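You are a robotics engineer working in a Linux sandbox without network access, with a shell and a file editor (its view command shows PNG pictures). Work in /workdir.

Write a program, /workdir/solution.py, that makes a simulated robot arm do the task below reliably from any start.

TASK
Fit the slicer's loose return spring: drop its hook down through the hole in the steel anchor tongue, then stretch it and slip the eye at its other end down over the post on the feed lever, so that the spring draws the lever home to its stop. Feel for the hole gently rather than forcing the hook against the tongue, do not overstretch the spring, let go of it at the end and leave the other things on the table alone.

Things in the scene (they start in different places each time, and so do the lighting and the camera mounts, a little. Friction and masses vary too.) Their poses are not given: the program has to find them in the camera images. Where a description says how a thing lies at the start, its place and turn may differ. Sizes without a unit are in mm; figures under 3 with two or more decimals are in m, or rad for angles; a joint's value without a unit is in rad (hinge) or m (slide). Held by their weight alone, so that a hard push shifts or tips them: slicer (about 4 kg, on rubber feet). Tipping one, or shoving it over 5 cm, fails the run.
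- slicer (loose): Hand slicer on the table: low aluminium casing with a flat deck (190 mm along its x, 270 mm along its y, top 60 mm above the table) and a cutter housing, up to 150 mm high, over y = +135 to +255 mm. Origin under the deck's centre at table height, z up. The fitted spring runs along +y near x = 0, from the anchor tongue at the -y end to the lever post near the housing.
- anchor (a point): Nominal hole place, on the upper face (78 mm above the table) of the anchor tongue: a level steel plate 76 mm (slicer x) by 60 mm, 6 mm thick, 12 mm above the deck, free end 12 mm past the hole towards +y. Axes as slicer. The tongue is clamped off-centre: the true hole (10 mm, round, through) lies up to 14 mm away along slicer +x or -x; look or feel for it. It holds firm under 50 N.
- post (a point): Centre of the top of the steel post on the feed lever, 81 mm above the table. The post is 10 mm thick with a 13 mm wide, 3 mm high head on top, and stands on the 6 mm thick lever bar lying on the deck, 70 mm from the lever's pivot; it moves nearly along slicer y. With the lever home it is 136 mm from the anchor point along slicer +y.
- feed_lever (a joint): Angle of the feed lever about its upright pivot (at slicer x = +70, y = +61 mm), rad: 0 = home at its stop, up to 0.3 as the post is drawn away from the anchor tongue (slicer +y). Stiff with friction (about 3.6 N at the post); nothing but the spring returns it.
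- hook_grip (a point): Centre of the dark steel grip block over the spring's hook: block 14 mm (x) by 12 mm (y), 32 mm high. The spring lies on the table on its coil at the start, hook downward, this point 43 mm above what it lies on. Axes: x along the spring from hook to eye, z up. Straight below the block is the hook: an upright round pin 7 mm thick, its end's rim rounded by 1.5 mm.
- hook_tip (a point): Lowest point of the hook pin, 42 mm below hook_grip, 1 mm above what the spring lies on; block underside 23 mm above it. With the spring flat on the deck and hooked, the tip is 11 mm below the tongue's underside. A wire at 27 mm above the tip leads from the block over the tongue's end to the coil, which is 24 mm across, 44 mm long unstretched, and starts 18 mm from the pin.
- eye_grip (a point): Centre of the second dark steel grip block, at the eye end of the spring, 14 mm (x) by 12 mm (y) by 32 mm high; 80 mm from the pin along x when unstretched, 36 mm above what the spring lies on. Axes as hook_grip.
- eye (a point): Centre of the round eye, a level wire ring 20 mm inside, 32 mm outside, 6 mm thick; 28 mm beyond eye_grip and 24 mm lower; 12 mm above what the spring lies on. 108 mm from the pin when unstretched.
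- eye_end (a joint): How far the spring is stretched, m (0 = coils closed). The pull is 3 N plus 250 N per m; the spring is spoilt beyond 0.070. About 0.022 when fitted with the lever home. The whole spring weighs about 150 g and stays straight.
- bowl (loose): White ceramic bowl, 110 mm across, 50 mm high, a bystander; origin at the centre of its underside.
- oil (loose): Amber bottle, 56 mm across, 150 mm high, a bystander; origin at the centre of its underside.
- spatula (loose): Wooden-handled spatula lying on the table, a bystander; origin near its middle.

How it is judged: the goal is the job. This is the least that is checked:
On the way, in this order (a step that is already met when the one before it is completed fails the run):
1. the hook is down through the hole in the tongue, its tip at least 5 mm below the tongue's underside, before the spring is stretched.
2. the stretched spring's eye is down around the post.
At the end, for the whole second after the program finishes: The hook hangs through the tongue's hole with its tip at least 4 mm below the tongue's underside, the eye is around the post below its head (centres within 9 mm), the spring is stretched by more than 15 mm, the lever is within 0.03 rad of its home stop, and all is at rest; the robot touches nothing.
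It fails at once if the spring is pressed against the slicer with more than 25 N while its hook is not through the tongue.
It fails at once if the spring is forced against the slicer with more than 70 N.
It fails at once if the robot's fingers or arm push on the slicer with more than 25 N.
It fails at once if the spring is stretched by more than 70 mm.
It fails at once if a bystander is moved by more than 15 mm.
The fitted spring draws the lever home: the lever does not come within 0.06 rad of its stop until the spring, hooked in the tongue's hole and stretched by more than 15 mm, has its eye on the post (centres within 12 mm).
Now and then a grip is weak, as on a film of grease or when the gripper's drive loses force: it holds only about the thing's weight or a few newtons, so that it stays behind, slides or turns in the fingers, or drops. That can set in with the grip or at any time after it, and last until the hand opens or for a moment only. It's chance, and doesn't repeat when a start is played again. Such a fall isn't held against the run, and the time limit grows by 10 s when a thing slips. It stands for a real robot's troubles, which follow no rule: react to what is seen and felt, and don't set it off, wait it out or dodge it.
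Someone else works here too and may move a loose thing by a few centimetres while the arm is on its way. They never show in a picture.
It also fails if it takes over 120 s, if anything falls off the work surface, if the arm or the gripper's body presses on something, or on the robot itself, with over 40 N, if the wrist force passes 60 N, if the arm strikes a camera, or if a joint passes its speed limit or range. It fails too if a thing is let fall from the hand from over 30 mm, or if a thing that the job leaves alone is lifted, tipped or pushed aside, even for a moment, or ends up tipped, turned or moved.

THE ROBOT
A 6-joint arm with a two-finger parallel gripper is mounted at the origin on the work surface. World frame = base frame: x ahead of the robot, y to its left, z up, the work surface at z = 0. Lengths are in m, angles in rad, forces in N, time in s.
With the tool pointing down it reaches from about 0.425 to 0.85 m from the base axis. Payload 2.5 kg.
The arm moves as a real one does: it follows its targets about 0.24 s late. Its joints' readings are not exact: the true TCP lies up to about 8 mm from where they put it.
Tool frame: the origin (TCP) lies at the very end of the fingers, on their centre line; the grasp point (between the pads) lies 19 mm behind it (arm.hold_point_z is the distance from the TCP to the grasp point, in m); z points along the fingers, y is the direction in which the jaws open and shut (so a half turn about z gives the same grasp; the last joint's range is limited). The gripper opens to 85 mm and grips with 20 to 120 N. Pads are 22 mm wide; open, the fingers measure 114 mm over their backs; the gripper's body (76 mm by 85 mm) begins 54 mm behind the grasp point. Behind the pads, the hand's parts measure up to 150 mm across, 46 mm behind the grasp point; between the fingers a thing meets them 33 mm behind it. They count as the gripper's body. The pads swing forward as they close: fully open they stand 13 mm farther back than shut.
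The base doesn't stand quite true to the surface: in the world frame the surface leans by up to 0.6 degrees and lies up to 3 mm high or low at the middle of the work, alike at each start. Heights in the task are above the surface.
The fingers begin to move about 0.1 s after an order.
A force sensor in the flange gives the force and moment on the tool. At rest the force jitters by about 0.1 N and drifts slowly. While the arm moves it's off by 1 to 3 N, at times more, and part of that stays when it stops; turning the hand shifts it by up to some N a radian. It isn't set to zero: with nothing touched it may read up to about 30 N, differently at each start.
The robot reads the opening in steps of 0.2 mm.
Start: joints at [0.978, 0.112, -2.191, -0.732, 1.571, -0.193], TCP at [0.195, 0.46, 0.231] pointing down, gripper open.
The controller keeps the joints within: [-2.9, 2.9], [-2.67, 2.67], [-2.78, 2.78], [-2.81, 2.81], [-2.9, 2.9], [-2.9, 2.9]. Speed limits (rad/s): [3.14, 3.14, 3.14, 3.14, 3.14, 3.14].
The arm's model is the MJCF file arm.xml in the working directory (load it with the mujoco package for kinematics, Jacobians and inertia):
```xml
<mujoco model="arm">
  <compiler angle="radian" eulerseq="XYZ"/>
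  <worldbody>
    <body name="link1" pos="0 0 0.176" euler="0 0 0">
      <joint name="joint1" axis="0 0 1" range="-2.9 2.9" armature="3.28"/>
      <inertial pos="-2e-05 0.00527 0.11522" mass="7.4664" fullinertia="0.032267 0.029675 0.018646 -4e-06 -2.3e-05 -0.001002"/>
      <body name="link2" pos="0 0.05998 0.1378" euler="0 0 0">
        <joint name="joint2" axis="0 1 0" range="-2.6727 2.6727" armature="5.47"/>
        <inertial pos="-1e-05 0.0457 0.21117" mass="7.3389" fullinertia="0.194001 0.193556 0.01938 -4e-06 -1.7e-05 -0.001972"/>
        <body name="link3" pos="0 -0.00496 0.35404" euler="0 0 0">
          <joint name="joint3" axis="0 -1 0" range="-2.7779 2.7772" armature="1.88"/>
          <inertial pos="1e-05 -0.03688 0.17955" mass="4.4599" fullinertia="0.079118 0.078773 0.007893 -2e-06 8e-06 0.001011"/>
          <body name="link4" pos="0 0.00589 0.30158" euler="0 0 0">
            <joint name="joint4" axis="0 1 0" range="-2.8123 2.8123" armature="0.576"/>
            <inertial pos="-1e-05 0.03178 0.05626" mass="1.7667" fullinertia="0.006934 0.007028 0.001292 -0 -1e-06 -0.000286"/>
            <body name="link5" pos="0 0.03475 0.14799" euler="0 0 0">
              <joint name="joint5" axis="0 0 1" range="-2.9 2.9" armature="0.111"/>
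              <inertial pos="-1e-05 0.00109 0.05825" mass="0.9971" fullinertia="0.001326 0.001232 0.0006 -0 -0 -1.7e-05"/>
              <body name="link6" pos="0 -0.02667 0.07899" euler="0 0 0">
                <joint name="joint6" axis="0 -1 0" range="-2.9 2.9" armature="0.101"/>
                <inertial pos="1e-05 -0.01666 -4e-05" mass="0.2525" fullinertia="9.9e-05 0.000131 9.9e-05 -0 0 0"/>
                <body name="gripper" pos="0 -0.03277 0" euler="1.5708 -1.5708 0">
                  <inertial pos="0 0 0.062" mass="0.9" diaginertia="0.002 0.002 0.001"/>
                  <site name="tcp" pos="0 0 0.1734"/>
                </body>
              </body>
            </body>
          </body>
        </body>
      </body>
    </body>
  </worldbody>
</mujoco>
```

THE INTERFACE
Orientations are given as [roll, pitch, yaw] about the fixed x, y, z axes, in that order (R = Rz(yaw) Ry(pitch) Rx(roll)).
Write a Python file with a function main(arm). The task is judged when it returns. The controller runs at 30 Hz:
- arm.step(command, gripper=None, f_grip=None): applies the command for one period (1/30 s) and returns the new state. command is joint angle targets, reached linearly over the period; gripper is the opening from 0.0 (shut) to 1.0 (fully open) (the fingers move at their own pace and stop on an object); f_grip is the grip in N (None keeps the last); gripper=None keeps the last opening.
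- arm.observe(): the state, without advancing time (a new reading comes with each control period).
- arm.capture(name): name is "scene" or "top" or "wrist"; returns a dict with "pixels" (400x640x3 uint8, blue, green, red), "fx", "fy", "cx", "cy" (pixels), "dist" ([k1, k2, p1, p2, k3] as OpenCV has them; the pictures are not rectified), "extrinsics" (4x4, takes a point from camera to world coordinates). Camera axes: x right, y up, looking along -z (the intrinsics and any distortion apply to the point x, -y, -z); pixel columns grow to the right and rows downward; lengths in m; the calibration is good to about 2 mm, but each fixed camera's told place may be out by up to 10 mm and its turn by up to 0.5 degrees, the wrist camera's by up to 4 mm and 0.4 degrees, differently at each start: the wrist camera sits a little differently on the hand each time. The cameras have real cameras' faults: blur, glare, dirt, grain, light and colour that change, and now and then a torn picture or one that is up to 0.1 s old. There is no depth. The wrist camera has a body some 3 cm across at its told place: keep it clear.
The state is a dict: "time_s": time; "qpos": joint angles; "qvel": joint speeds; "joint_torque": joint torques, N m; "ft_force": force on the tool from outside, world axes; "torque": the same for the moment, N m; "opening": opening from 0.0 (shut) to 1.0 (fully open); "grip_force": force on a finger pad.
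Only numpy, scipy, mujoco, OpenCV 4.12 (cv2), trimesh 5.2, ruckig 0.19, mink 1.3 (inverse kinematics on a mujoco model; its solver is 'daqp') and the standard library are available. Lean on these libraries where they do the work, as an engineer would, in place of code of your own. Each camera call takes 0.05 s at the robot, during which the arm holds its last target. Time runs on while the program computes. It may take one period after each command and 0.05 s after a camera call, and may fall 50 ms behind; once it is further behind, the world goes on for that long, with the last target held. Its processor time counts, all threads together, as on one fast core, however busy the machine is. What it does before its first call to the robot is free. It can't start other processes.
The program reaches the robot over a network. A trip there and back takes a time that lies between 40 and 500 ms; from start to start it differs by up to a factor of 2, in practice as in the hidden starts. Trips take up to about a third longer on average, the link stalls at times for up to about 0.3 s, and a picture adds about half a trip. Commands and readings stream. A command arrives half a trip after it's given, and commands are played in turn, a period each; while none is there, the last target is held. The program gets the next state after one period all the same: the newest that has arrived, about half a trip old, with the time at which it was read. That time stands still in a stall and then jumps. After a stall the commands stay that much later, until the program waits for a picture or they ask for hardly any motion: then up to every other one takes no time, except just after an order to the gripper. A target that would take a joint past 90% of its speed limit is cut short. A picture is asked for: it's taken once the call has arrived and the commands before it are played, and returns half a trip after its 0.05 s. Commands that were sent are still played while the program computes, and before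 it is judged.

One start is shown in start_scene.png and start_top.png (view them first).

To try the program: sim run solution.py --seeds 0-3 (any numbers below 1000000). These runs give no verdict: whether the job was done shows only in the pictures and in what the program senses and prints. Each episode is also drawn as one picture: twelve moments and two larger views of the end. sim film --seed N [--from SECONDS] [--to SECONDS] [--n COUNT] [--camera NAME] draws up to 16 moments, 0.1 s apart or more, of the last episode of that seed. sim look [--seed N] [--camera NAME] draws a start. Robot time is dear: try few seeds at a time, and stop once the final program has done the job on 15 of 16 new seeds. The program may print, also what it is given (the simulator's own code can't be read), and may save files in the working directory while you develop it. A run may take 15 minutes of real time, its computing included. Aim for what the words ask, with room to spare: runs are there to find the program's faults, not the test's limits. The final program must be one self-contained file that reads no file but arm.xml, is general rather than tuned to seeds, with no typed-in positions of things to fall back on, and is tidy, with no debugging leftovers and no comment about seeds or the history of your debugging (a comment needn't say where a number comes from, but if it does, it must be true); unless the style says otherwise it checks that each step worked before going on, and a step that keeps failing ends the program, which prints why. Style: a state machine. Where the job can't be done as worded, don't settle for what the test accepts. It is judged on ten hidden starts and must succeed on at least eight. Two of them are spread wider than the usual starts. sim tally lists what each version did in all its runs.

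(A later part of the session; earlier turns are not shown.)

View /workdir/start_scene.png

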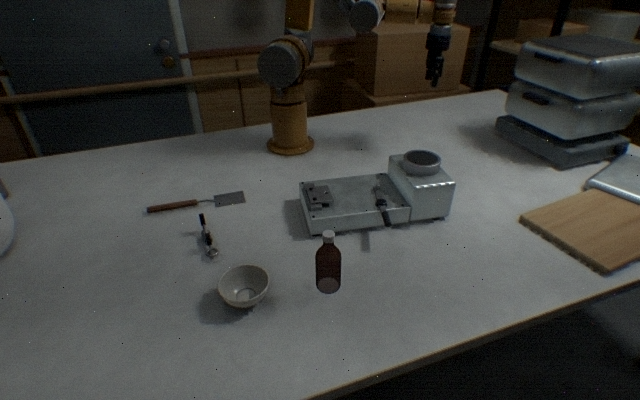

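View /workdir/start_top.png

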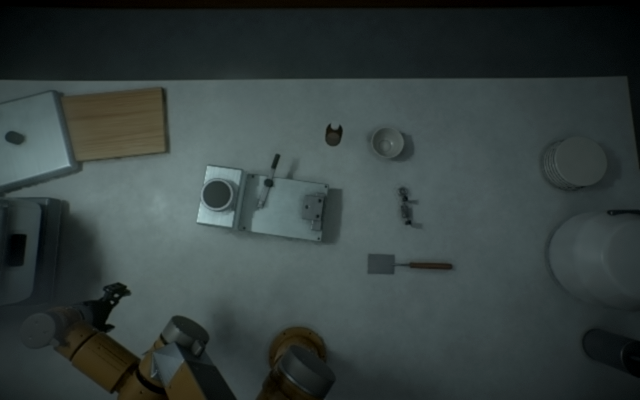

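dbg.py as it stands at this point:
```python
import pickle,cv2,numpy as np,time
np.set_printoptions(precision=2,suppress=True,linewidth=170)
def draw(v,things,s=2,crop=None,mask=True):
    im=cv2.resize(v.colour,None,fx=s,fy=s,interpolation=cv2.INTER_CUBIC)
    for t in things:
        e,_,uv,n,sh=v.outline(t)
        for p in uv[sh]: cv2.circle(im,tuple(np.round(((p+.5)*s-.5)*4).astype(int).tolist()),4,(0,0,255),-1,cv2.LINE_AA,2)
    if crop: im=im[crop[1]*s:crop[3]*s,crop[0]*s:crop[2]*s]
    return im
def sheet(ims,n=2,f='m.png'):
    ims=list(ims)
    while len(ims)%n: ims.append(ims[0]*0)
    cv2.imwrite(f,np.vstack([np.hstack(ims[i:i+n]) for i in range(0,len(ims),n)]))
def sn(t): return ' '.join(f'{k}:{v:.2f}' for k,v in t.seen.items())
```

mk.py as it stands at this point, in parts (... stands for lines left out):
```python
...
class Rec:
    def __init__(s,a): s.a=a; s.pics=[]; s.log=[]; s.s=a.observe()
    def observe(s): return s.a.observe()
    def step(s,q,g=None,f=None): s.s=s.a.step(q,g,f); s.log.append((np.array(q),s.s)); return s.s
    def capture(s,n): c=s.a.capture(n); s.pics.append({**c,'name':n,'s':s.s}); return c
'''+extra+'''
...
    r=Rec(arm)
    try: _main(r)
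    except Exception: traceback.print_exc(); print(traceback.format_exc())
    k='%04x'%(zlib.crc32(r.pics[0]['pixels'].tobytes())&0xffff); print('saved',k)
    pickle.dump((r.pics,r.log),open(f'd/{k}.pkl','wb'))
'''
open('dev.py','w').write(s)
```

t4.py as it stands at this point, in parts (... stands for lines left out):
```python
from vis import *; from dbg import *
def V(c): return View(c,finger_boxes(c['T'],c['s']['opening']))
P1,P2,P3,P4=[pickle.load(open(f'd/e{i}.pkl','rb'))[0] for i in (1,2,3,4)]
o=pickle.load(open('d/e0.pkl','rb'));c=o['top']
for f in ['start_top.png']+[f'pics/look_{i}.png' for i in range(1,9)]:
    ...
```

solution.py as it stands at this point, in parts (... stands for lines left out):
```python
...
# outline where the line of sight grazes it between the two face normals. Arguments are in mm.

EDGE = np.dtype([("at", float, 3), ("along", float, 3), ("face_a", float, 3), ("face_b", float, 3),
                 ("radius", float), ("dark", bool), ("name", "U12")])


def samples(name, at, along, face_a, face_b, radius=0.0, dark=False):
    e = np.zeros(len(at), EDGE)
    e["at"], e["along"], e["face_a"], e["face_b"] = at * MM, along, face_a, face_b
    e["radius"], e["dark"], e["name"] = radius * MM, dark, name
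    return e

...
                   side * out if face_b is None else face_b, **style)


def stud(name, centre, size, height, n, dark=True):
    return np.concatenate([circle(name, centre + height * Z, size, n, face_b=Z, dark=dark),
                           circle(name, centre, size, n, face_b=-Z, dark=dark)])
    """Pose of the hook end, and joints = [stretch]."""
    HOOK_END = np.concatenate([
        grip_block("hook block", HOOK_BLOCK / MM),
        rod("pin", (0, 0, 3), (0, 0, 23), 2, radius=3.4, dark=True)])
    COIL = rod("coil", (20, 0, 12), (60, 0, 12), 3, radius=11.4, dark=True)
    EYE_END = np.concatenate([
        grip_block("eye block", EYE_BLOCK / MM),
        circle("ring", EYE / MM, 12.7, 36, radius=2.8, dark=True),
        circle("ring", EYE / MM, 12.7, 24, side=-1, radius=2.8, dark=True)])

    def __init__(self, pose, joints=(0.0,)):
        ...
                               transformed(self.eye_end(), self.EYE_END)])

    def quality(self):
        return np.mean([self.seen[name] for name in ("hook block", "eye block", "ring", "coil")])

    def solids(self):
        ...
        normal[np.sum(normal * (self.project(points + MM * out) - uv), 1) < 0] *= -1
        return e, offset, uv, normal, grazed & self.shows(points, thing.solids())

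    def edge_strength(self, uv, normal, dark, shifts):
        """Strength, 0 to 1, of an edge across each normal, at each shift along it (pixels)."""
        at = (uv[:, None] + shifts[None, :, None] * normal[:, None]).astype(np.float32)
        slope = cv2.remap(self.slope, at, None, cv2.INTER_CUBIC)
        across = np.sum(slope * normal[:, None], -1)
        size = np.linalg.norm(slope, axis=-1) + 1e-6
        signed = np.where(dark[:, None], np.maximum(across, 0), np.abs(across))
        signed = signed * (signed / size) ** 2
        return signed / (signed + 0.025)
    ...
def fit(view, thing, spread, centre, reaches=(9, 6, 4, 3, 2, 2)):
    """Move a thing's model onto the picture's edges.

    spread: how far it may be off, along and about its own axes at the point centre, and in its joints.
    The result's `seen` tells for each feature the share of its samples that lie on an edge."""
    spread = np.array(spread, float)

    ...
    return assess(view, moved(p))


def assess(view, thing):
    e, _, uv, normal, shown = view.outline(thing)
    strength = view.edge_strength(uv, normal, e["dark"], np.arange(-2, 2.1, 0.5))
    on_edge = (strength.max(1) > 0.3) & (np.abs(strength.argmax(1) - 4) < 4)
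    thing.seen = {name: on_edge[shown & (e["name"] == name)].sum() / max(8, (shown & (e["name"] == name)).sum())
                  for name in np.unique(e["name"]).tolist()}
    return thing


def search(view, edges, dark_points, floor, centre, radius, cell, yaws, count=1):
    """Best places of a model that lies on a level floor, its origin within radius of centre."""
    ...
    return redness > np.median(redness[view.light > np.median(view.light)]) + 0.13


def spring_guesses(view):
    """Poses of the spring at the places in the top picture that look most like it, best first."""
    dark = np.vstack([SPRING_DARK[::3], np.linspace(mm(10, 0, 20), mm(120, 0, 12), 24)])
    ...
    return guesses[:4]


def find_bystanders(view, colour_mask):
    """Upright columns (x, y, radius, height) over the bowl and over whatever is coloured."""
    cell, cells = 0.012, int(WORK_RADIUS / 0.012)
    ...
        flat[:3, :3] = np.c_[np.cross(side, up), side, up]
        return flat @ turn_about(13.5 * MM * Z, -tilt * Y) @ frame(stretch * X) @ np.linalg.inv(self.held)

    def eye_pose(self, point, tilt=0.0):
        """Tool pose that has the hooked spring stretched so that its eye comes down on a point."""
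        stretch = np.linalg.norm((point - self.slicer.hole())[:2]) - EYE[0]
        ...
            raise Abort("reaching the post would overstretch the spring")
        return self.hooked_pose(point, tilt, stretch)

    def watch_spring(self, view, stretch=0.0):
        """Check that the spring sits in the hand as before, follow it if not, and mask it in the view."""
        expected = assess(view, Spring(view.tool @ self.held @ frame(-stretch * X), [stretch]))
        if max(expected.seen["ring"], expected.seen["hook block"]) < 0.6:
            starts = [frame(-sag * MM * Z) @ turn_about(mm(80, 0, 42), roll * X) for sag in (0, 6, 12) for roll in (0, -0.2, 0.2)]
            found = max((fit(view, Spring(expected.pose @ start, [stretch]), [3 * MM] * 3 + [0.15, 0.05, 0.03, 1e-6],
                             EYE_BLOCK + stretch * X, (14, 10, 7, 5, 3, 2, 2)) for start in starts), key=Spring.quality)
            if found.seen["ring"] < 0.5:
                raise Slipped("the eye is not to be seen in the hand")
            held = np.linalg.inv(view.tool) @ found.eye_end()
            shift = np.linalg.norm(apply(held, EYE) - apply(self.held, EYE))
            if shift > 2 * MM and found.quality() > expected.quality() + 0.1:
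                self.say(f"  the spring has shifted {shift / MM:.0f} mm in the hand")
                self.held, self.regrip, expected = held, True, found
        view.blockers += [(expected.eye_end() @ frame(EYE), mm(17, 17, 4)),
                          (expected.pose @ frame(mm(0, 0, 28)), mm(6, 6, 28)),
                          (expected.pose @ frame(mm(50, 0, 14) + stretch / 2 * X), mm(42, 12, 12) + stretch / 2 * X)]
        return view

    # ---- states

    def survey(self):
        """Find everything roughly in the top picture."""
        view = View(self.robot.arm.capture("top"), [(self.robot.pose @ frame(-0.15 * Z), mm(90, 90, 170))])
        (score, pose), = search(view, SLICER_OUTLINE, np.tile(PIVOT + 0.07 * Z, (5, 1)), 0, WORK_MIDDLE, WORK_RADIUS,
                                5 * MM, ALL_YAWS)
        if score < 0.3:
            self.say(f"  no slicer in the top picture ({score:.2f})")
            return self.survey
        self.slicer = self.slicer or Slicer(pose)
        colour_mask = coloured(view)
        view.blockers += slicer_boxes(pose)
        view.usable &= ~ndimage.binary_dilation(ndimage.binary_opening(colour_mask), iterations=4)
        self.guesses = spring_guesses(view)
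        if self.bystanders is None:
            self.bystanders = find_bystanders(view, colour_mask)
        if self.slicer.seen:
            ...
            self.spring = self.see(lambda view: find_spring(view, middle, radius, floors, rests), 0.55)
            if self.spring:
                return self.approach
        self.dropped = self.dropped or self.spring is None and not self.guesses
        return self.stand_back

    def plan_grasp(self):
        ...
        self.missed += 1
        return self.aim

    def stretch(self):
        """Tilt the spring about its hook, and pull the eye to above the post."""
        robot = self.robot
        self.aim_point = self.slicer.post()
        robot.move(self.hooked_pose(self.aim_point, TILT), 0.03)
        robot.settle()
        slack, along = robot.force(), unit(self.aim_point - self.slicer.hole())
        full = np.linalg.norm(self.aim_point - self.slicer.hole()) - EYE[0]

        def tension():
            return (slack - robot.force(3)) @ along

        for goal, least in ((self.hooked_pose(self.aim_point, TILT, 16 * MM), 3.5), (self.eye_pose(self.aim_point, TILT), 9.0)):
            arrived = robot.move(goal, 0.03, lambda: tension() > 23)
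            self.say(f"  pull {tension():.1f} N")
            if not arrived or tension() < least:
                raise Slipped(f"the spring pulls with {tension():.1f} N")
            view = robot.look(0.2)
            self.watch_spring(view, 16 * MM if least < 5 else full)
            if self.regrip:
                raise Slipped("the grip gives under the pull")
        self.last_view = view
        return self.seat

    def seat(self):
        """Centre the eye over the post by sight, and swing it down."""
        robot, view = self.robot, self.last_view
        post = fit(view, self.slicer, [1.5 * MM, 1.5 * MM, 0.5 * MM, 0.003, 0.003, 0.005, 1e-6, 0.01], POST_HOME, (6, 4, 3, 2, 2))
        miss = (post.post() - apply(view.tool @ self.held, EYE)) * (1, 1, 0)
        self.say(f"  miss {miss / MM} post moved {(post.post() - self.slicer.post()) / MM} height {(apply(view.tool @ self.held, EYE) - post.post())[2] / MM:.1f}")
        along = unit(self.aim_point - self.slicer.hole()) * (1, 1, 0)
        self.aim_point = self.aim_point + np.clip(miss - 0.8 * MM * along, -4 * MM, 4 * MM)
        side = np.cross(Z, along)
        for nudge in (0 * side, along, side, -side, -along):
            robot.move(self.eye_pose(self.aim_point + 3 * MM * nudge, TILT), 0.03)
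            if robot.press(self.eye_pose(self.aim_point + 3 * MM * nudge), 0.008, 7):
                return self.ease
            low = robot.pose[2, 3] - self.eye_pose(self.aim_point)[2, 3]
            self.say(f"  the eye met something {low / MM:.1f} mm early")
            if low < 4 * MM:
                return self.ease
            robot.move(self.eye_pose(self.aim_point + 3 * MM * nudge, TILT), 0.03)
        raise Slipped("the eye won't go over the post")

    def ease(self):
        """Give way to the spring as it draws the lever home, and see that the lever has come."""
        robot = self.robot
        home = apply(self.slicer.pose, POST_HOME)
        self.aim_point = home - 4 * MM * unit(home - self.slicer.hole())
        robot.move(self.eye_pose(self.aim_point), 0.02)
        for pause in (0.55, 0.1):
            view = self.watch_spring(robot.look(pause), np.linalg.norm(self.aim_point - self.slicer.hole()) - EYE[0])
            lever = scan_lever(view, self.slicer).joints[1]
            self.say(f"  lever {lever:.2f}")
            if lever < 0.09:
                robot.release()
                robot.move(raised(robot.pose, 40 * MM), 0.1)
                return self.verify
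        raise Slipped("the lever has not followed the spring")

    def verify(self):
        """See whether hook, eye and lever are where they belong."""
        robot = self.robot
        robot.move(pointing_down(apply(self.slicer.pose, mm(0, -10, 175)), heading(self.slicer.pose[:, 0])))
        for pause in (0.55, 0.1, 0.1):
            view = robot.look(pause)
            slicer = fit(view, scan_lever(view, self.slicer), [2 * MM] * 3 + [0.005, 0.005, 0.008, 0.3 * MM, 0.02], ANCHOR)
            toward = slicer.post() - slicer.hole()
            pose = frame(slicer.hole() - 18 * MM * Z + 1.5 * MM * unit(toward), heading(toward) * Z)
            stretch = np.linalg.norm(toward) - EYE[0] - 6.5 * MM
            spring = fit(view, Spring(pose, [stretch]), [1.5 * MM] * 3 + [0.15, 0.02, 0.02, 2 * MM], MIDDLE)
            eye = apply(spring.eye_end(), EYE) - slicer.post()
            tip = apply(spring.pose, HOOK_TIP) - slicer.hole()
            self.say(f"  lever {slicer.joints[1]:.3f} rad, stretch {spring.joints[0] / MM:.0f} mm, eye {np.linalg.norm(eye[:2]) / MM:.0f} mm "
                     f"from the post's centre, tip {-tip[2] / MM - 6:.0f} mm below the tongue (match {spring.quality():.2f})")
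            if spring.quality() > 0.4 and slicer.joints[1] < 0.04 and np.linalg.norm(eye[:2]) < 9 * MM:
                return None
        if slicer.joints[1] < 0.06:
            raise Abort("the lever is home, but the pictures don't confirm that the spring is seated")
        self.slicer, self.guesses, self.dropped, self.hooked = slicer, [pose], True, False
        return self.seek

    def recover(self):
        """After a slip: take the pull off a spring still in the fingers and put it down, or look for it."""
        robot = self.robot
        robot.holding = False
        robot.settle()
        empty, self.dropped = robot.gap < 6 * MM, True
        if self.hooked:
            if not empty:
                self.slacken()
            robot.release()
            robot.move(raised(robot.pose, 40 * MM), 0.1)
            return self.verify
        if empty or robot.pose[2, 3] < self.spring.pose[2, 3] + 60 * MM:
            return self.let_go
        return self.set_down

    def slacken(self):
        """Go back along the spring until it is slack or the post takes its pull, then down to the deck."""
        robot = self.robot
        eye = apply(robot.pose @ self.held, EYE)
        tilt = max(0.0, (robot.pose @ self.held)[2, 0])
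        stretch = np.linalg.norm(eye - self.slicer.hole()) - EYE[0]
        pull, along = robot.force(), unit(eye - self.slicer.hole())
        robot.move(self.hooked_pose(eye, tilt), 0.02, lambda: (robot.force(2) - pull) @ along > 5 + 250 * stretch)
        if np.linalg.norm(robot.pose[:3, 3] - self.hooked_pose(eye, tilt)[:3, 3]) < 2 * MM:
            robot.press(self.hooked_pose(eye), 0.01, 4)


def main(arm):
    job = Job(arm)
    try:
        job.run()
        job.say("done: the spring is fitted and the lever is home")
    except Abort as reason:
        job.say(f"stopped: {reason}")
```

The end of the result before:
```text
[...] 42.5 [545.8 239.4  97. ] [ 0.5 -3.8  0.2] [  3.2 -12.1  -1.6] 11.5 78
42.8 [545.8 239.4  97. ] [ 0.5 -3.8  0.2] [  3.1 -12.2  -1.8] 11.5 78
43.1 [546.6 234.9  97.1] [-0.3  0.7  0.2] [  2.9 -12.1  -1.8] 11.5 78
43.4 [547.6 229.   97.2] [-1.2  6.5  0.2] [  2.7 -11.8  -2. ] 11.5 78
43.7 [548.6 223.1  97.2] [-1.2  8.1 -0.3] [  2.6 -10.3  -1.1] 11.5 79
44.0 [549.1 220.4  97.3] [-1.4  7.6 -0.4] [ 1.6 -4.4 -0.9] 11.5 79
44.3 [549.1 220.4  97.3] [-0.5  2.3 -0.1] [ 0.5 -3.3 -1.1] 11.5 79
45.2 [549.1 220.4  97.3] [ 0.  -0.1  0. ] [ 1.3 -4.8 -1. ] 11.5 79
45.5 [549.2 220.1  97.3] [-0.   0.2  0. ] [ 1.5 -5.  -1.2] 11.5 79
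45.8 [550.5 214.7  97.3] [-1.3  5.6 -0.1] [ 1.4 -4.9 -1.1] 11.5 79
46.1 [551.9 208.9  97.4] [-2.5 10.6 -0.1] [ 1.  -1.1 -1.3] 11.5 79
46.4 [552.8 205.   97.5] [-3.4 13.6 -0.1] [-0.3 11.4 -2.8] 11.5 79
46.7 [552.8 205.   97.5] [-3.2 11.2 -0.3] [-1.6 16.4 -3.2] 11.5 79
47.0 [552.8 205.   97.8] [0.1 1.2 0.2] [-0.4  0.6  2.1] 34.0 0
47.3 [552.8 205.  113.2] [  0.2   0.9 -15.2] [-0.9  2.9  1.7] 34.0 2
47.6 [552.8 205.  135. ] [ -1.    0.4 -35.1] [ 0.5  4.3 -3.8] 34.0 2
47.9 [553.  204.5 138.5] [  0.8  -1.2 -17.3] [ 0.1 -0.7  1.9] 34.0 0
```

```bash
cd /workdir; cat > ed.py <<'E'
class Ed:
    def __init__(s): s.t=open('solution.py').read()
    def r(s,a,b):
        assert s.t.count(a)>=1,a
        s.t=s.t.replace(a,b)
    def between(s,a,b,new):
        i=s.t.index(a); j=s.t.index(b,i+1); s.t=s.t[:i]+new+s.t[j:]
    def save(s): open('solution.py','w').write(s.t)
E
python - <<'E'
from ed import *
e=Ed()
e.r('''("radius", float), ("dark", bool), ("name", "U12")])
''','''("radius", float), ("light", float), ("name", "U12")])
DARK, STEEL, ANY = 0.0, 0.6, 1.0  # "light": how much an edge counts that is lighter inside than outside
''')
e.r('radius=0.0, dark=False','radius=0.0, light=ANY'); e.r('e["dark"], e["name"] = radius * MM, dark, name','e["light"], e["name"] = radius * MM, light, name')
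e.r('height, n, dark=True):','height, n):'); e.r('dark=dark','light=DARK')
e.r('radius=3.4, dark=True','radius=3.4, light=STEEL');e.r('radius=11.4, dark=True','radius=11.4, light=STEEL');e.r('radius=2.8, dark=True','radius=2.8, light=STEEL')
e.r('dark=True','light=DARK'); e.r('e["dark"]','e["light"]'); e.r('normal, dark, shifts','normal, light, shifts')
e.between('        signed = np.where(dark','    def score','''        strength = np.abs(across) * (across / size) ** 2
        return strength / (strength + 0.025) * np.where(across > 0, 1, light[:, None])

    def stripes(self, start, end):
        """How strongly, 0 to 1, the picture is striped across the line between two points."""
        points = np.linspace(start, end, 60)
        uv, shown = self.project(points), self.shows(points)
        along = np.tile(unit(uv[-1] - uv[0]), (len(uv), 1))
        strength = self.edge_strength(uv, along, np.ones(len(uv)), np.zeros(1))
        return min(1.0, 2 * strength[shown].sum() / max(15, shown.sum()))

''')
e.r('''normal, e["light"], np.arange(-2, 2.1, 0.5))
''','''normal, np.ceil(e["light"]), np.arange(-2, 2.1, 0.5))
''')
e.r('''                  for name in np.unique(e["name"]).tolist()}
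''','''                  for name in np.unique(e["name"]).tolist()}
    if isinstance(thing, Spring):
        thing.seen["turns"] = view.stripes(apply(thing.pose, mm(22, 0, 12)), apply(thing.eye_end(), mm(58, 0, 12)))
''')
e.r('''("hook block", "eye block", "ring", "coil")])''','''("hook block", "eye block", "ring", "turns")])''')
e.r('''def assess(view, thing):
''','''def assess(view, thing):
    """Note in thing.seen, for each feature, the share of its samples that lie on an edge."""
''')
e.r('''and in its joints.
    The result's `seen` tells for each feature the share of its samples that lie on an edge."""''','''and in its joints."""''')
e.between('    def watch_spring','    # ---- states','''    def watch_spring(self, view, stretch=0.0):
        """Check that the spring sits in the hand as before, follow it if not, and mask it in the view."""
        def evidence(spring):
            ends = [line("ends", (77, y, z), (83, y, z), 1, a * Y, -a * Z, light=DARK) for y, z, a in ((-5.6, 17.4, -1), (5.6, 48.6, 1))]
            ends = transformed(spring.eye_end(), np.concatenate(ends))
            uv = view.project(ends["at"])
            normal = unit(view.project(ends["at"] + MM * ends["face_a"]) - uv)
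            block = np.mean(view.edge_strength(uv, normal, ends["light"], np.arange(-2.0, 3)).max(1) > 0.35)
            return (spring.seen["ring"] + block) / 2

        spring = assess(view, Spring(view.tool @ self.held @ frame(-stretch * X), [stretch]))
        print("   ev", round(evidence(spring), 2), {k: round(float(v), 2) for k, v in spring.seen.items()})
        if evidence(spring) < 0.65:
            starts = [frame(-sag * MM * Z) @ turn_about(mm(80, 0, 42), roll * X) for sag in (0, 6, 12) for roll in (0, -0.2, 0.2)]
            found = max((fit(view, Spring(spring.pose @ start, [stretch]), [3 * MM] * 3 + [0.15, 0.05, 0.03, 1e-6],
                             EYE_BLOCK + stretch * X, (14, 10, 7, 5, 3, 2, 2)) for start in starts), key=evidence)
            held = np.linalg.inv(view.tool) @ found.eye_end()
            shift = np.linalg.norm(apply(held, EYE) - apply(self.held, EYE))
            if max(evidence(spring), evidence(found)) < 0.4:
                raise Slipped("the spring is not to be seen in the hand")
            if shift > 2.5 * MM and evidence(found) > evidence(spring) + 0.2:
                self.say(f"  the spring has shifted {shift / MM:.0f} mm in the hand")
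                self.held, self.regrip, spring = held, True, found
        view.blockers += [(spring.eye_end() @ frame(EYE), mm(17, 17, 4)), (spring.pose @ frame(mm(0, 0, 28)), mm(6, 6, 28)),
                          (spring.pose @ frame(mm(50, 0, 14) + stretch / 2 * X), mm(42, 12, 12) + stretch / 2 * X)]
        return view

''')
e.between('    def eye_pose','    def watch_spring','''    def stretch_to(self, point):
        return np.linalg.norm((point - self.slicer.hole())[:2]) - EYE[0]

    def eye_pose(self, point, tilt=0.0):
        """Tool pose that has the hooked spring stretched so that its eye comes down on a point."""
        if self.stretch_to(point) > 62 * MM:
            raise Abort("reaching the post would overstretch the spring")
        return self.hooked_pose(point, tilt, self.stretch_to(point))

''')
e.between('    def stretch(self)','def main','''    def stretch(self):
        """Tilt the spring about its hook and pull the eye to above the post. The pull proves that the hook holds."""
        robot, post = self.robot, self.slicer.post()
        along = unit(post - self.slicer.hole())
        self.aim_point = post + ARM_GIVE * along
        robot.move(self.hooked_pose(post, TILT), 0.03)
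        robot.settle()
        slack = robot.force()

        def pull():
            return (slack - robot.force(3)) @ along

        for stretch in (14 * MM, self.stretch_to(self.aim_point)):
            arrived = robot.move(self.hooked_pose(post, TILT, stretch), 0.03, lambda: pull() > 23)
            self.say(f"  pull {pull():.1f} N")
            if not arrived or pull() < 0.55 * (3 + 250 * stretch):
                raise Slipped(f"the spring pulls with {pull():.1f} N")
        return self.seat

    def seat(self):
        """Centre the eye over the post by sight, and swing it down."""
        robot = self.robot
        along = unit((self.aim_point - self.slicer.hole()) * (1, 1, 0))
        for pause in (0.1, 0.5, 0.5):
            view = self.watch_spring(robot.look(pause), self.stretch_to(self.slicer.post()))
            if self.regrip:
                raise Slipped("the grip gives under the pull")
            post = fit(view, self.slicer, [1.5 * MM, 1.5 * MM, 0.5 * MM, 0.003, 0.003, 0.005, 1e-6, 0.01], POST_HOME, (6, 4, 3, 2, 2)).post()
            miss = (post - apply(view.tool @ self.held, EYE)) * (1, 1, 0) - 0.8 * MM * along
            self.say(f"  miss {miss / MM} post moved {(post - self.slicer.post()) / MM} height {(apply(view.tool @ self.held, EYE) - post)[2] / MM:.1f}")
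            self.aim_point = self.aim_point + np.clip(miss, -4 * MM, 4 * MM)
            robot.move(self.eye_pose(self.aim_point, TILT), 0.03)
            if np.linalg.norm(miss) < 3 * MM:
                break
        side = np.cross(Z, along)
        for nudge in (0 * side, along, side, -side, -along):
            point = self.aim_point + 3 * MM * nudge
            robot.move(self.eye_pose(point, TILT), 0.03)
            if robot.press(self.eye_pose(point), 0.008, 7) or robot.pose[2, 3] < self.eye_pose(point)[2, 3] + 4 * MM:
                return self.ease
            self.say("  the eye met the post's head")
            robot.move(self.eye_pose(point, TILT), 0.03)
        raise Slipped("the eye won't go over the post")

    def resting_point(self):
        """Where the eye is when the spring has all but drawn the lever to its stop."""
        home = apply(self.slicer.pose, POST_HOME)
        return home - 3.5 * MM * unit(home - self.slicer.hole())

    def ease(self):
        """Give way to the spring as it draws the lever home, and let go once the lever is seen to have come."""
        robot = self.robot
        robot.move(self.eye_pose(self.resting_point()), 0.02)
        for pause in (0.55, 0.1):
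            view = robot.look(pause)
            view.blockers.append((view.tool @ self.held @ frame(EYE), mm(17, 17, 4)))
            lever = scan_lever(view, self.slicer).joints[1]
            self.say(f"  lever {lever:.2f}")
            if lever < 0.08:
                return self.withdraw
        self.say("  the lever has not followed")
        robot.move(self.eye_pose(self.resting_point() + 3 * MM * self.slicer.pose[:3, 1], TILT), 0.02)
        return self.slacken

    def withdraw(self):
        """Let go of the spring on the slicer."""
        self.robot.release()
        self.robot.move(raised(self.robot.pose, 35 * MM), 0.12)
        return self.verify

    def verify(self):
        """See whether hook, eye and lever are where they belong."""
        robot = self.robot
        robot.move(pointing_down(apply(self.slicer.pose, mm(0, -10, 175)), heading(self.slicer.pose[:, 0])))
        for pause in (0.55, 0.1, 0.1):
            view = robot.look(pause)
            slicer = fit(view, scan_lever(view, self.slicer), [2 * MM] * 3 + [0.005, 0.005, 0.008, 0.3 * MM, 0.02], ANCHOR)
            toward = slicer.post() - slicer.hole()
            pose = frame(slicer.hole() - 18 * MM * Z + 1.5 * MM * unit(toward), heading(toward) * Z)
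            if slicer.joints[1] > 0.1 and slicer.quality() > 0.5:
                break
            stretch = np.linalg.norm(toward) - EYE[0] - 6.5 * MM
            spring = fit(view, Spring(pose, [stretch]), [1.5 * MM] * 3 + [0.15, 0.02, 0.02, 2 * MM], MIDDLE)
            eye = apply(spring.eye_end(), EYE) - slicer.post()
            tip = apply(spring.pose, HOOK_TIP) - slicer.hole()
            self.say(f"  lever {slicer.joints[1]:.3f} rad, stretch {spring.joints[0] / MM:.0f} mm, eye {np.linalg.norm(eye[:2]) / MM:.0f} mm "
                     f"from the post's centre, tip {-tip[2] / MM - 6:.0f} mm below the tongue (match {spring.quality():.2f})")
            if spring.quality() > 0.5 and slicer.joints[1] < 0.03 and np.linalg.norm(eye[:2]) < 9 * MM:
                return None
        if slicer.joints[1] < 0.06 and spring.quality() > 0.35:
            raise Abort("the lever is near home, but the pictures don't confirm that all is in place")
        self.slicer, self.guesses, self.dropped, self.hooked = slicer, [pose], True, False
        return self.seek

    def recover(self):
        """After a slip: put down a spring that is still in the fingers, or look for it where it fell."""
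        robot = self.robot
        robot.holding, self.dropped = False, True
        where = robot.forward(robot.state["qpos"]) @ self.held
        robot.settle()
        empty = robot.gap < 6 * MM
        if self.hooked:
            return self.withdraw if empty else self.slacken
        if empty:
            robot.set_gap(OPEN_GAP)
            self.guesses = [where]
            return self.seek
        return self.let_go if where[2, 3] < self.spring.pose[2, 3] + 20 * MM else self.set_down

    def slacken(self):
        """Take the pull off the hand, so that the spring doesn't snap back when it is let go."""
        robot = self.robot
        robot.holding = False
        spring = robot.pose @ self.held
        eye = apply(spring, EYE)
        if eye[2] < self.slicer.post()[2] and self.stretch_to(eye) > 20 * MM:
            robot.move(self.eye_pose(self.resting_point()), 0.02)
        else:
            robot.move(self.hooked_pose(eye, max(0.0, spring[2, 0]), MM), 0.04)
            robot.press(self.hooked_pose(eye, 0, MM), 0.01, 4)
        return self.withdraw


''')
e.r('''HAND = np''','''ARM_GIVE = 3 * MM  # about how far the arm yields to the stretched spring
HAND = np''')
e.r('''        self.dropped = self.dropped or self.spring is None and not self.guesses
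''','''        self.dropped = True
''')
e.r('''        self.guesses = spring_guesses(view)
''','''        self.guesses = spring_guesses(view, UPRIGHT + ON_SIDE if self.dropped else UPRIGHT)
        if self.dropped:
            self.guesses.insert(1, pose @ frame(mm(0, -75, 60), np.pi / 2 * Z))
''')
e.between('def spring_guesses','def find_bystanders','''def spring_guesses(view, rests):
    """Poses of the spring at the places in the top picture that look most like it, best first."""
    dark = np.vstack([SPRING_DARK[::3], np.linspace(mm(10, 0, 20), mm(120, 0, 12), 24)])
    from_top = np.concatenate([Spring.COIL, circle("ring", EYE / MM, 16, 36),
                               rectangle("block", -7, 7, -6, 6, 50, 3), rectangle("block", 73, 87, -6, 6, 44, 3)])
    from_side = np.concatenate([line("block", (x, 0, z), (x, 0, z + 32), 2, X) for x, z in ((-7, 24), (7, 24), (73, 17), (87, 17))]
                               + [line("coil", (18, 0, z), (62, 0, z), 3, Z) for z in (0, 24)])
    found = [(score, pose @ rest) for rest in rests for score, pose in
             search(view, transformed(rest, from_top if rest[2, 2] > 0.5 else from_side), apply(rest, dark), 0,
                    WORK_MIDDLE, WORK_RADIUS, 3.5 * MM, ALL_YAWS[::2], 20)]
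    guesses = []
    for _, pose in sorted(found, key=lambda guess: -guess[0]):
        middle = apply(pose, MIDDLE)
        apart = all(np.linalg.norm(middle - apply(other, MIDDLE)) > 0.08 for other in guesses)
        if apart and REACH[0] - 0.05 < np.linalg.norm(middle[:2]) < REACH[1] + 0.03:
            guesses.append(pose)
    return guesses[:3]


''')
e.save()
s=open('mk.py').read()
s=s.replace("s.log.append((np.array(q),s.s)); return s.s","s.log.append((np.array(q),s.s)); s.s['time_s']>116 and not hasattr(s,'k') and s.save(); return s.s\n    def save(s): s.k='%04x'%(zlib.crc32(s.pics[0]['pixels'].tobytes())&0xffff); print('saved',s.k); pickle.dump((s.pics,s.log),open(f'd/{s.k}.pkl','wb'))")
i=s.index("    k='%04x'%(zlib.crc32(r"); s=s[:i]+"    r.save()\n'''\nopen('dev.py','w').write(s)\n"
open('mk.py','w').write(s)
E
cat > t4.py <<'E'
from solution import *; from dbg import *
def V(c): return View(c,finger_boxes(c['T'],c['s']['opening']))
P1,P2,P3,P4=[pickle.load(open(f'd/e{i}.pkl','rb'))[0] for i in (1,2,3,4)]
for c,ce in [(P1[6],0),(P1[7],0),(P3[1],0),(P3[2],0),(P4[2],0),(P4[6],0),(P2[13],1),(P2[14],1),(P3[0],1),(P1[4],1),(P1[0],1),(P1[1],1),(P3[15],1)]:
    t0=time.time();s=find_spring(V(c),[(.6,-.13),(.58,.1)][ce],.13,[.005,.065],UPRIGHT+ON_SIDE);print(round(time.time()-t0,2),round(s.quality(),2),s.pose[:3,3]*1e3,np.degrees(Rotation.from_matrix(s.pose[:3,:3]).as_euler('xyz')),sn(s))
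E
python t4.py; python mk.py; sim run dev.py --seeds 2-4
```

```text
1.42 0.89 [669.66 -91.16   8.5 ] [   1.34    0.83 -157.96] coil:0.85 eye block:0.89 hook block:0.96 pin:0.50 ring:0.70 turns:1.00
1.37 0.85 [670.03 -92.25   7.6 ] [   1.28    0.45 -157.96] coil:0.69 eye block:0.87 hook block:0.81 pin:0.09 ring:0.72 turns:1.00
1.39 0.89 [669.09 -96.03   6.19] [   1.41    0.82 -157.8 ] coil:0.62 eye block:1.00 hook block:1.00 pin:0.82 ring:0.57 turns:1.00
1.35 0.81 [668.37 -94.55   7.51] [   1.12    0.14 -158.13] coil:0.58 eye block:0.83 hook block:0.96 pin:0.88 ring:0.45 turns:1.00
1.4 0.88 [ 630.04 -161.22   18.01] [  90.65   -1.8  -152.25] coil:0.62 eye block:1.00 hook block:0.73 pin:0.75 ring:0.80 turns:1.00
1.4 0.92 [ 629.42 -162.08   17.52] [  89.02   -0.99 -152.16] coil:0.65 eye block:1.00 hook block:0.92 pin:0.40 ring:0.75 turns:1.00
1.41 0.77 [566.24  49.01  58.73] [-1.   -0.53 72.48] coil:0.69 eye block:0.87 hook block:0.85 pin:0.00 ring:0.56 turns:0.79
1.35 0.76 [563.08  33.67  61.07] [ 0.18  1.91 72.74] coil:0.85 eye block:0.67 hook block:0.93 pin:0.88 ring:0.43 turns:1.00
1.94 0.4 [690.98 127.2   84.44] [-90.21   1.65  72.36] coil:0.62 eye block:0.40 hook block:0.44 pin:0.28 ring:0.67 turns:0.09
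1.91 0.32 [524.    13.75  14.54] [1.   7.28 1.61] coil:0.04 eye block:0.26 hook block:0.78 pin:0.00 ring:0.14 turns:0.08
1.86 0.45 [718.59 113.5   75.51] [  5.45   1.56 145.9 ] coil:0.23 eye block:0.52 hook block:0.62 pin:0.69 ring:0.19 turns:0.47
1.93 0.35 [705.   221.67  94.31] [ 113.76    0.6  -103.79] coil:0.08 eye block:0.38 hook block:0.52 pin:1.00 ring:0.50 turns:0.00
1.86 0.57 [577.43  65.76  51.36] [ 0.67 -3.27 86.43] coil:0.31 eye block:0.69 hook block:0.42 pin:0.80 ring:0.52 turns:0.65
seed 2: ran (53.73 s, 1.85 s of it while the program computed)
  peaks (forces smoothed over 0.04 s; joint_speed as a share of its limit): {'wrist_N': 13.15, 'joint_speed': 0.31}; upsets: ['spring was moved 19 mm at 9.5 s']
  printed:
      0.0 s  survey
      0.0 s  inspect
      4.7 s    tongue +2.8 mm off centre, lever at 0.20 rad
      4.7 s  seek
      7.8 s  approach
     18.4 s  lift
     20.9 s    match 1.88 shift 0.5 tip [-0.18 79.6  30.07] eye [ -0.05 -28.37  18.78] grip 79
     20.9 s  carry
       ev 0.89 {'coil': 0.86, 'eye block': 0.5, 'hook block': 0.93, 'pin': 0.71, 'ring': 0.78, 'turns': 1.0}
     24.8 s    q 0.99 joints [0.  0.2] hole moved [-0.04  0.67 -0.23]
     24.8 s  aim
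       ev 0.91 {'coil': 0.64, 'eye block': 0.5, 'hook block': 0.96, 'pin': 0.47, 'ring': 0.83, 'turns': 1.0}
     27.2 s    q 0.66 {'bar': 0.52, 'deck screw': 0.0, 'handle': 0.0, 'hole': 0.79, 'pivot': 0.67, 'post': 0.5, 'screw': 0.96, 'tongue': 0.9} hole moved [0.15 0.58 0.26]
       ev 0.91 {'coil': 0.77, 'eye block': 0.5, 'hook block': 0.96, 'pin': 0.47, 'ring': 0.83, 'turns': 1.0}
     27.9 s    q 0.66 {'bar': 0.52, 'deck screw': 0.0, 'handle': 0.0, 'hole': 0.83, 'pivot': 0.65, 'post': 0.46, 'screw': 0.92, 'tongue': 0.9} hole moved [0.17 0.64 0.3 ]
     27.9 s  hook
     34.7 s  stretch
     38.2 s    pull 6.4 N
     40.6 s    pull 13.4 N
     40.6 s  seat
       ev 0.65 {'coil': 0.62, 'eye block': 0.5, 'hook block': 0.0, 'pin': 0.0, 'ring': 0.29, 'turns': 1.0}
     41.4 s    miss [-1.01  1.01 -0.  ] post moved [-0.97 -0.2  -0.1 ] height 8.1
     46.3 s  ease
     48.8 s    lever 0.02
     48.8 s  withdraw
     50.2 s  verify
     52.1 s    lever 0.004 rad, stretch 22 mm, eye 5 mm from the post's centre, tip 12 mm below the tongue (match 0.66)
     52.1 s  done: the spring is fitted and the lever is home
    saved f602
seed 3: ran (47.47 s, 1.36 s of it while the program computed)
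  peaks (forces smoothed over 0.04 s; joint_speed as a share of its limit): {'wrist_N': 13.21, 'joint_speed': 0.37}; upsets: ['spring was moved 25 mm at 5.6 s']
  printed:
      0.0 s  survey
      0.0 s  inspect
      4.1 s    tongue -11.2 mm off centre, lever at 0.16 rad
      4.1 s  seek
      6.8 s  approach
     14.7 s  lift
     17.0 s    match 1.87 shift 0.4 tip [ 0.16 79.47 29.32] eye [  0.43 -28.51  18.19] grip 79
     17.0 s  carry
       ev 0.88 {'coil': 0.82, 'eye block': 0.5, 'hook block': 0.96, 'pin': 0.76, 'ring': 0.76, 'turns': 1.0}
     20.4 s    q 0.99 joints [-0.01  0.16] hole moved [ 0.28  0.41 -0.68]
     20.4 s  aim
       ev 0.92 {'coil': 0.73, 'eye block': 0.5, 'hook block': 0.89, 'pin': 0.82, 'ring': 0.83, 'turns': 1.0}
     22.6 s    q 0.89 {'bar': 0.74, 'deck screw': 1.0, 'handle': 0.0, 'hole': 0.62, 'pivot': 0.84, 'post': 0.67, 'screw': 0.96, 'tongue': 1.0} hole moved [ 0.12 -0.25 -0.21]
       ev 0.9 {'coil': 0.77, 'eye block': 0.5, 'hook block': 0.89, 'pin': 0.82, 'ring': 0.81, 'turns': 1.0}
     23.1 s    q 0.90 {'bar': 0.79, 'deck screw': 1.0, 'handle': 0.0, 'hole': 0.71, 'pivot': 0.84, 'post': 0.71, 'screw': 0.93, 'tongue': 1.0} hole moved [ 0.15 -0.24 -0.21]
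     23.1 s  hook
     29.7 s  stretch
     33.1 s    pull 6.3 N
     35.4 s    pull 12.7 N
     35.4 s  seat
       ev 0.8 {'coil': 0.58, 'eye block': 0.5, 'hook block': 0.0, 'pin': 0.0, 'ring': 0.6, 'turns': 1.0}
     36.0 s    miss [ 0.71  0.26 -0.  ] post moved [ 0.05  0.22 -0.01] height 8.4
     40.7 s  ease
     42.9 s    lever 0.02
     42.9 s  withdraw
     44.2 s  verify
     45.9 s    lever 0.004 rad, stretch 23 mm, eye 5 mm from the post's centre, tip 11 mm below the tongue (match 0.73)
     45.9 s  done: the spring is fitted and the lever is home
    saved e1db
seed 4: stopped at 120.01 s: out of time (120.01 s, 5.2 s of it while the program computed)
  peaks (forces smoothed over 0.04 s; joint_speed as a share of its limit): {'wrist_N': 12.0, 'joint_speed': 0.29}
  printed:
      0.0 s  survey
      0.0 s  inspect
      4.7 s    tongue +2.7 mm off centre, lever at 0.14 rad
      4.7 s  seek
      7.3 s  approach
     16.0 s  lift
     18.6 s    match 1.26 shift 2.0 tip [-0.83 80.95 32.6 ] eye [ -1.31 -27.06  21.69] grip 79
     18.6 s  carry
       ev 0.72 {'coil': 0.86, 'eye block': 0.38, 'hook block': 0.93, 'pin': 0.88, 'ring': 0.44, 'turns': 1.0}
     22.0 s    q 0.94 joints [0.   0.14] hole moved [ 0.35  0.35 -0.31]
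     22.0 s  aim
       ev 0.68 {'coil': 0.73, 'eye block': 0.38, 'hook block': 0.96, 'pin': 0.71, 'ring': 0.37, 'turns': 1.0}
     24.6 s    q 0.77 {'bar': 0.67, 'deck screw': 0.0, 'handle': 0.0, 'hole': 0.96, 'pivot': 1.0, 'post': 0.71, 'screw': 1.0, 'tongue': 0.9} hole moved [-0.02  0.   -0.42]
       ev 0.7 {'coil': 0.77, 'eye block': 0.38, 'hook block': 0.96, 'pin': 0.76, 'ring': 0.39, 'turns': 1.0}
     25.4 s    q 0.77 {'bar': 0.64, 'deck screw': 0.0, 'handle': 0.0, 'hole': 0.96, 'pivot': 1.0, 'post': 0.71, 'screw': 1.0, 'tongue': 0.9} hole moved [-0.01  0.01 -0.41]
     25.4 s  hook
     32.2 s  stretch
     35.9 s    pull 3.6 N
     35.9 s    slip: the spring pulls with 3.6 N
     35.9 s  recover
     36.9 s  slacken
     40.6 s  withdraw
     42.0 s  verify
     43.8 s  seek
     46.1 s  approach
     56.9 s  lift
     59.3 s    match 1.38 shift 3.0 tip [-0.91 81.42 33.11] eye [ -1.38 -26.57  22.06] grip 79
     59.9 s  stretch
     63.4 s    pull 3.4 N
     63.4 s    slip: the spring pulls with 3.4 N
     63.4 s  recover
     64.5 s  slacken
     68.1 s  withdraw
     69.5 s  verify
     71.4 s  seek
     73.7 s  approach
     84.5 s  lift
     86.8 s    match 1.30 shift 3.3 tip [-1.12 81.71 33.88] eye [ -1.64 -26.28  22.81] grip 79
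     87.4 s  stretch
     91.0 s    pull 3.3 N
     91.0 s    slip: the spring pulls with 3.3 N
     91.0 s  recover
     92.0 s  slacken
     95.6 s  withdraw
     97.1 s  verify
     98.9 s  seek
    101.3 s  approach
    111.9 s  lift
    114.3 s    match 1.50 shift 3.6 tip [-1.19 81.71 33.92] eye [ -1.74 -26.28  22.85] grip 79
    114.9 s  stretch
    saved ce73
    118.4 s    pull 3.7 N
seed 2 drawn, picture: /workdir/pics/film_10_2.png
seed 3 drawn, picture: /workdir/pics/film_10_3.png
seed 4 drawn, picture: /workdir/pics/film_10_4.png
3 run
```

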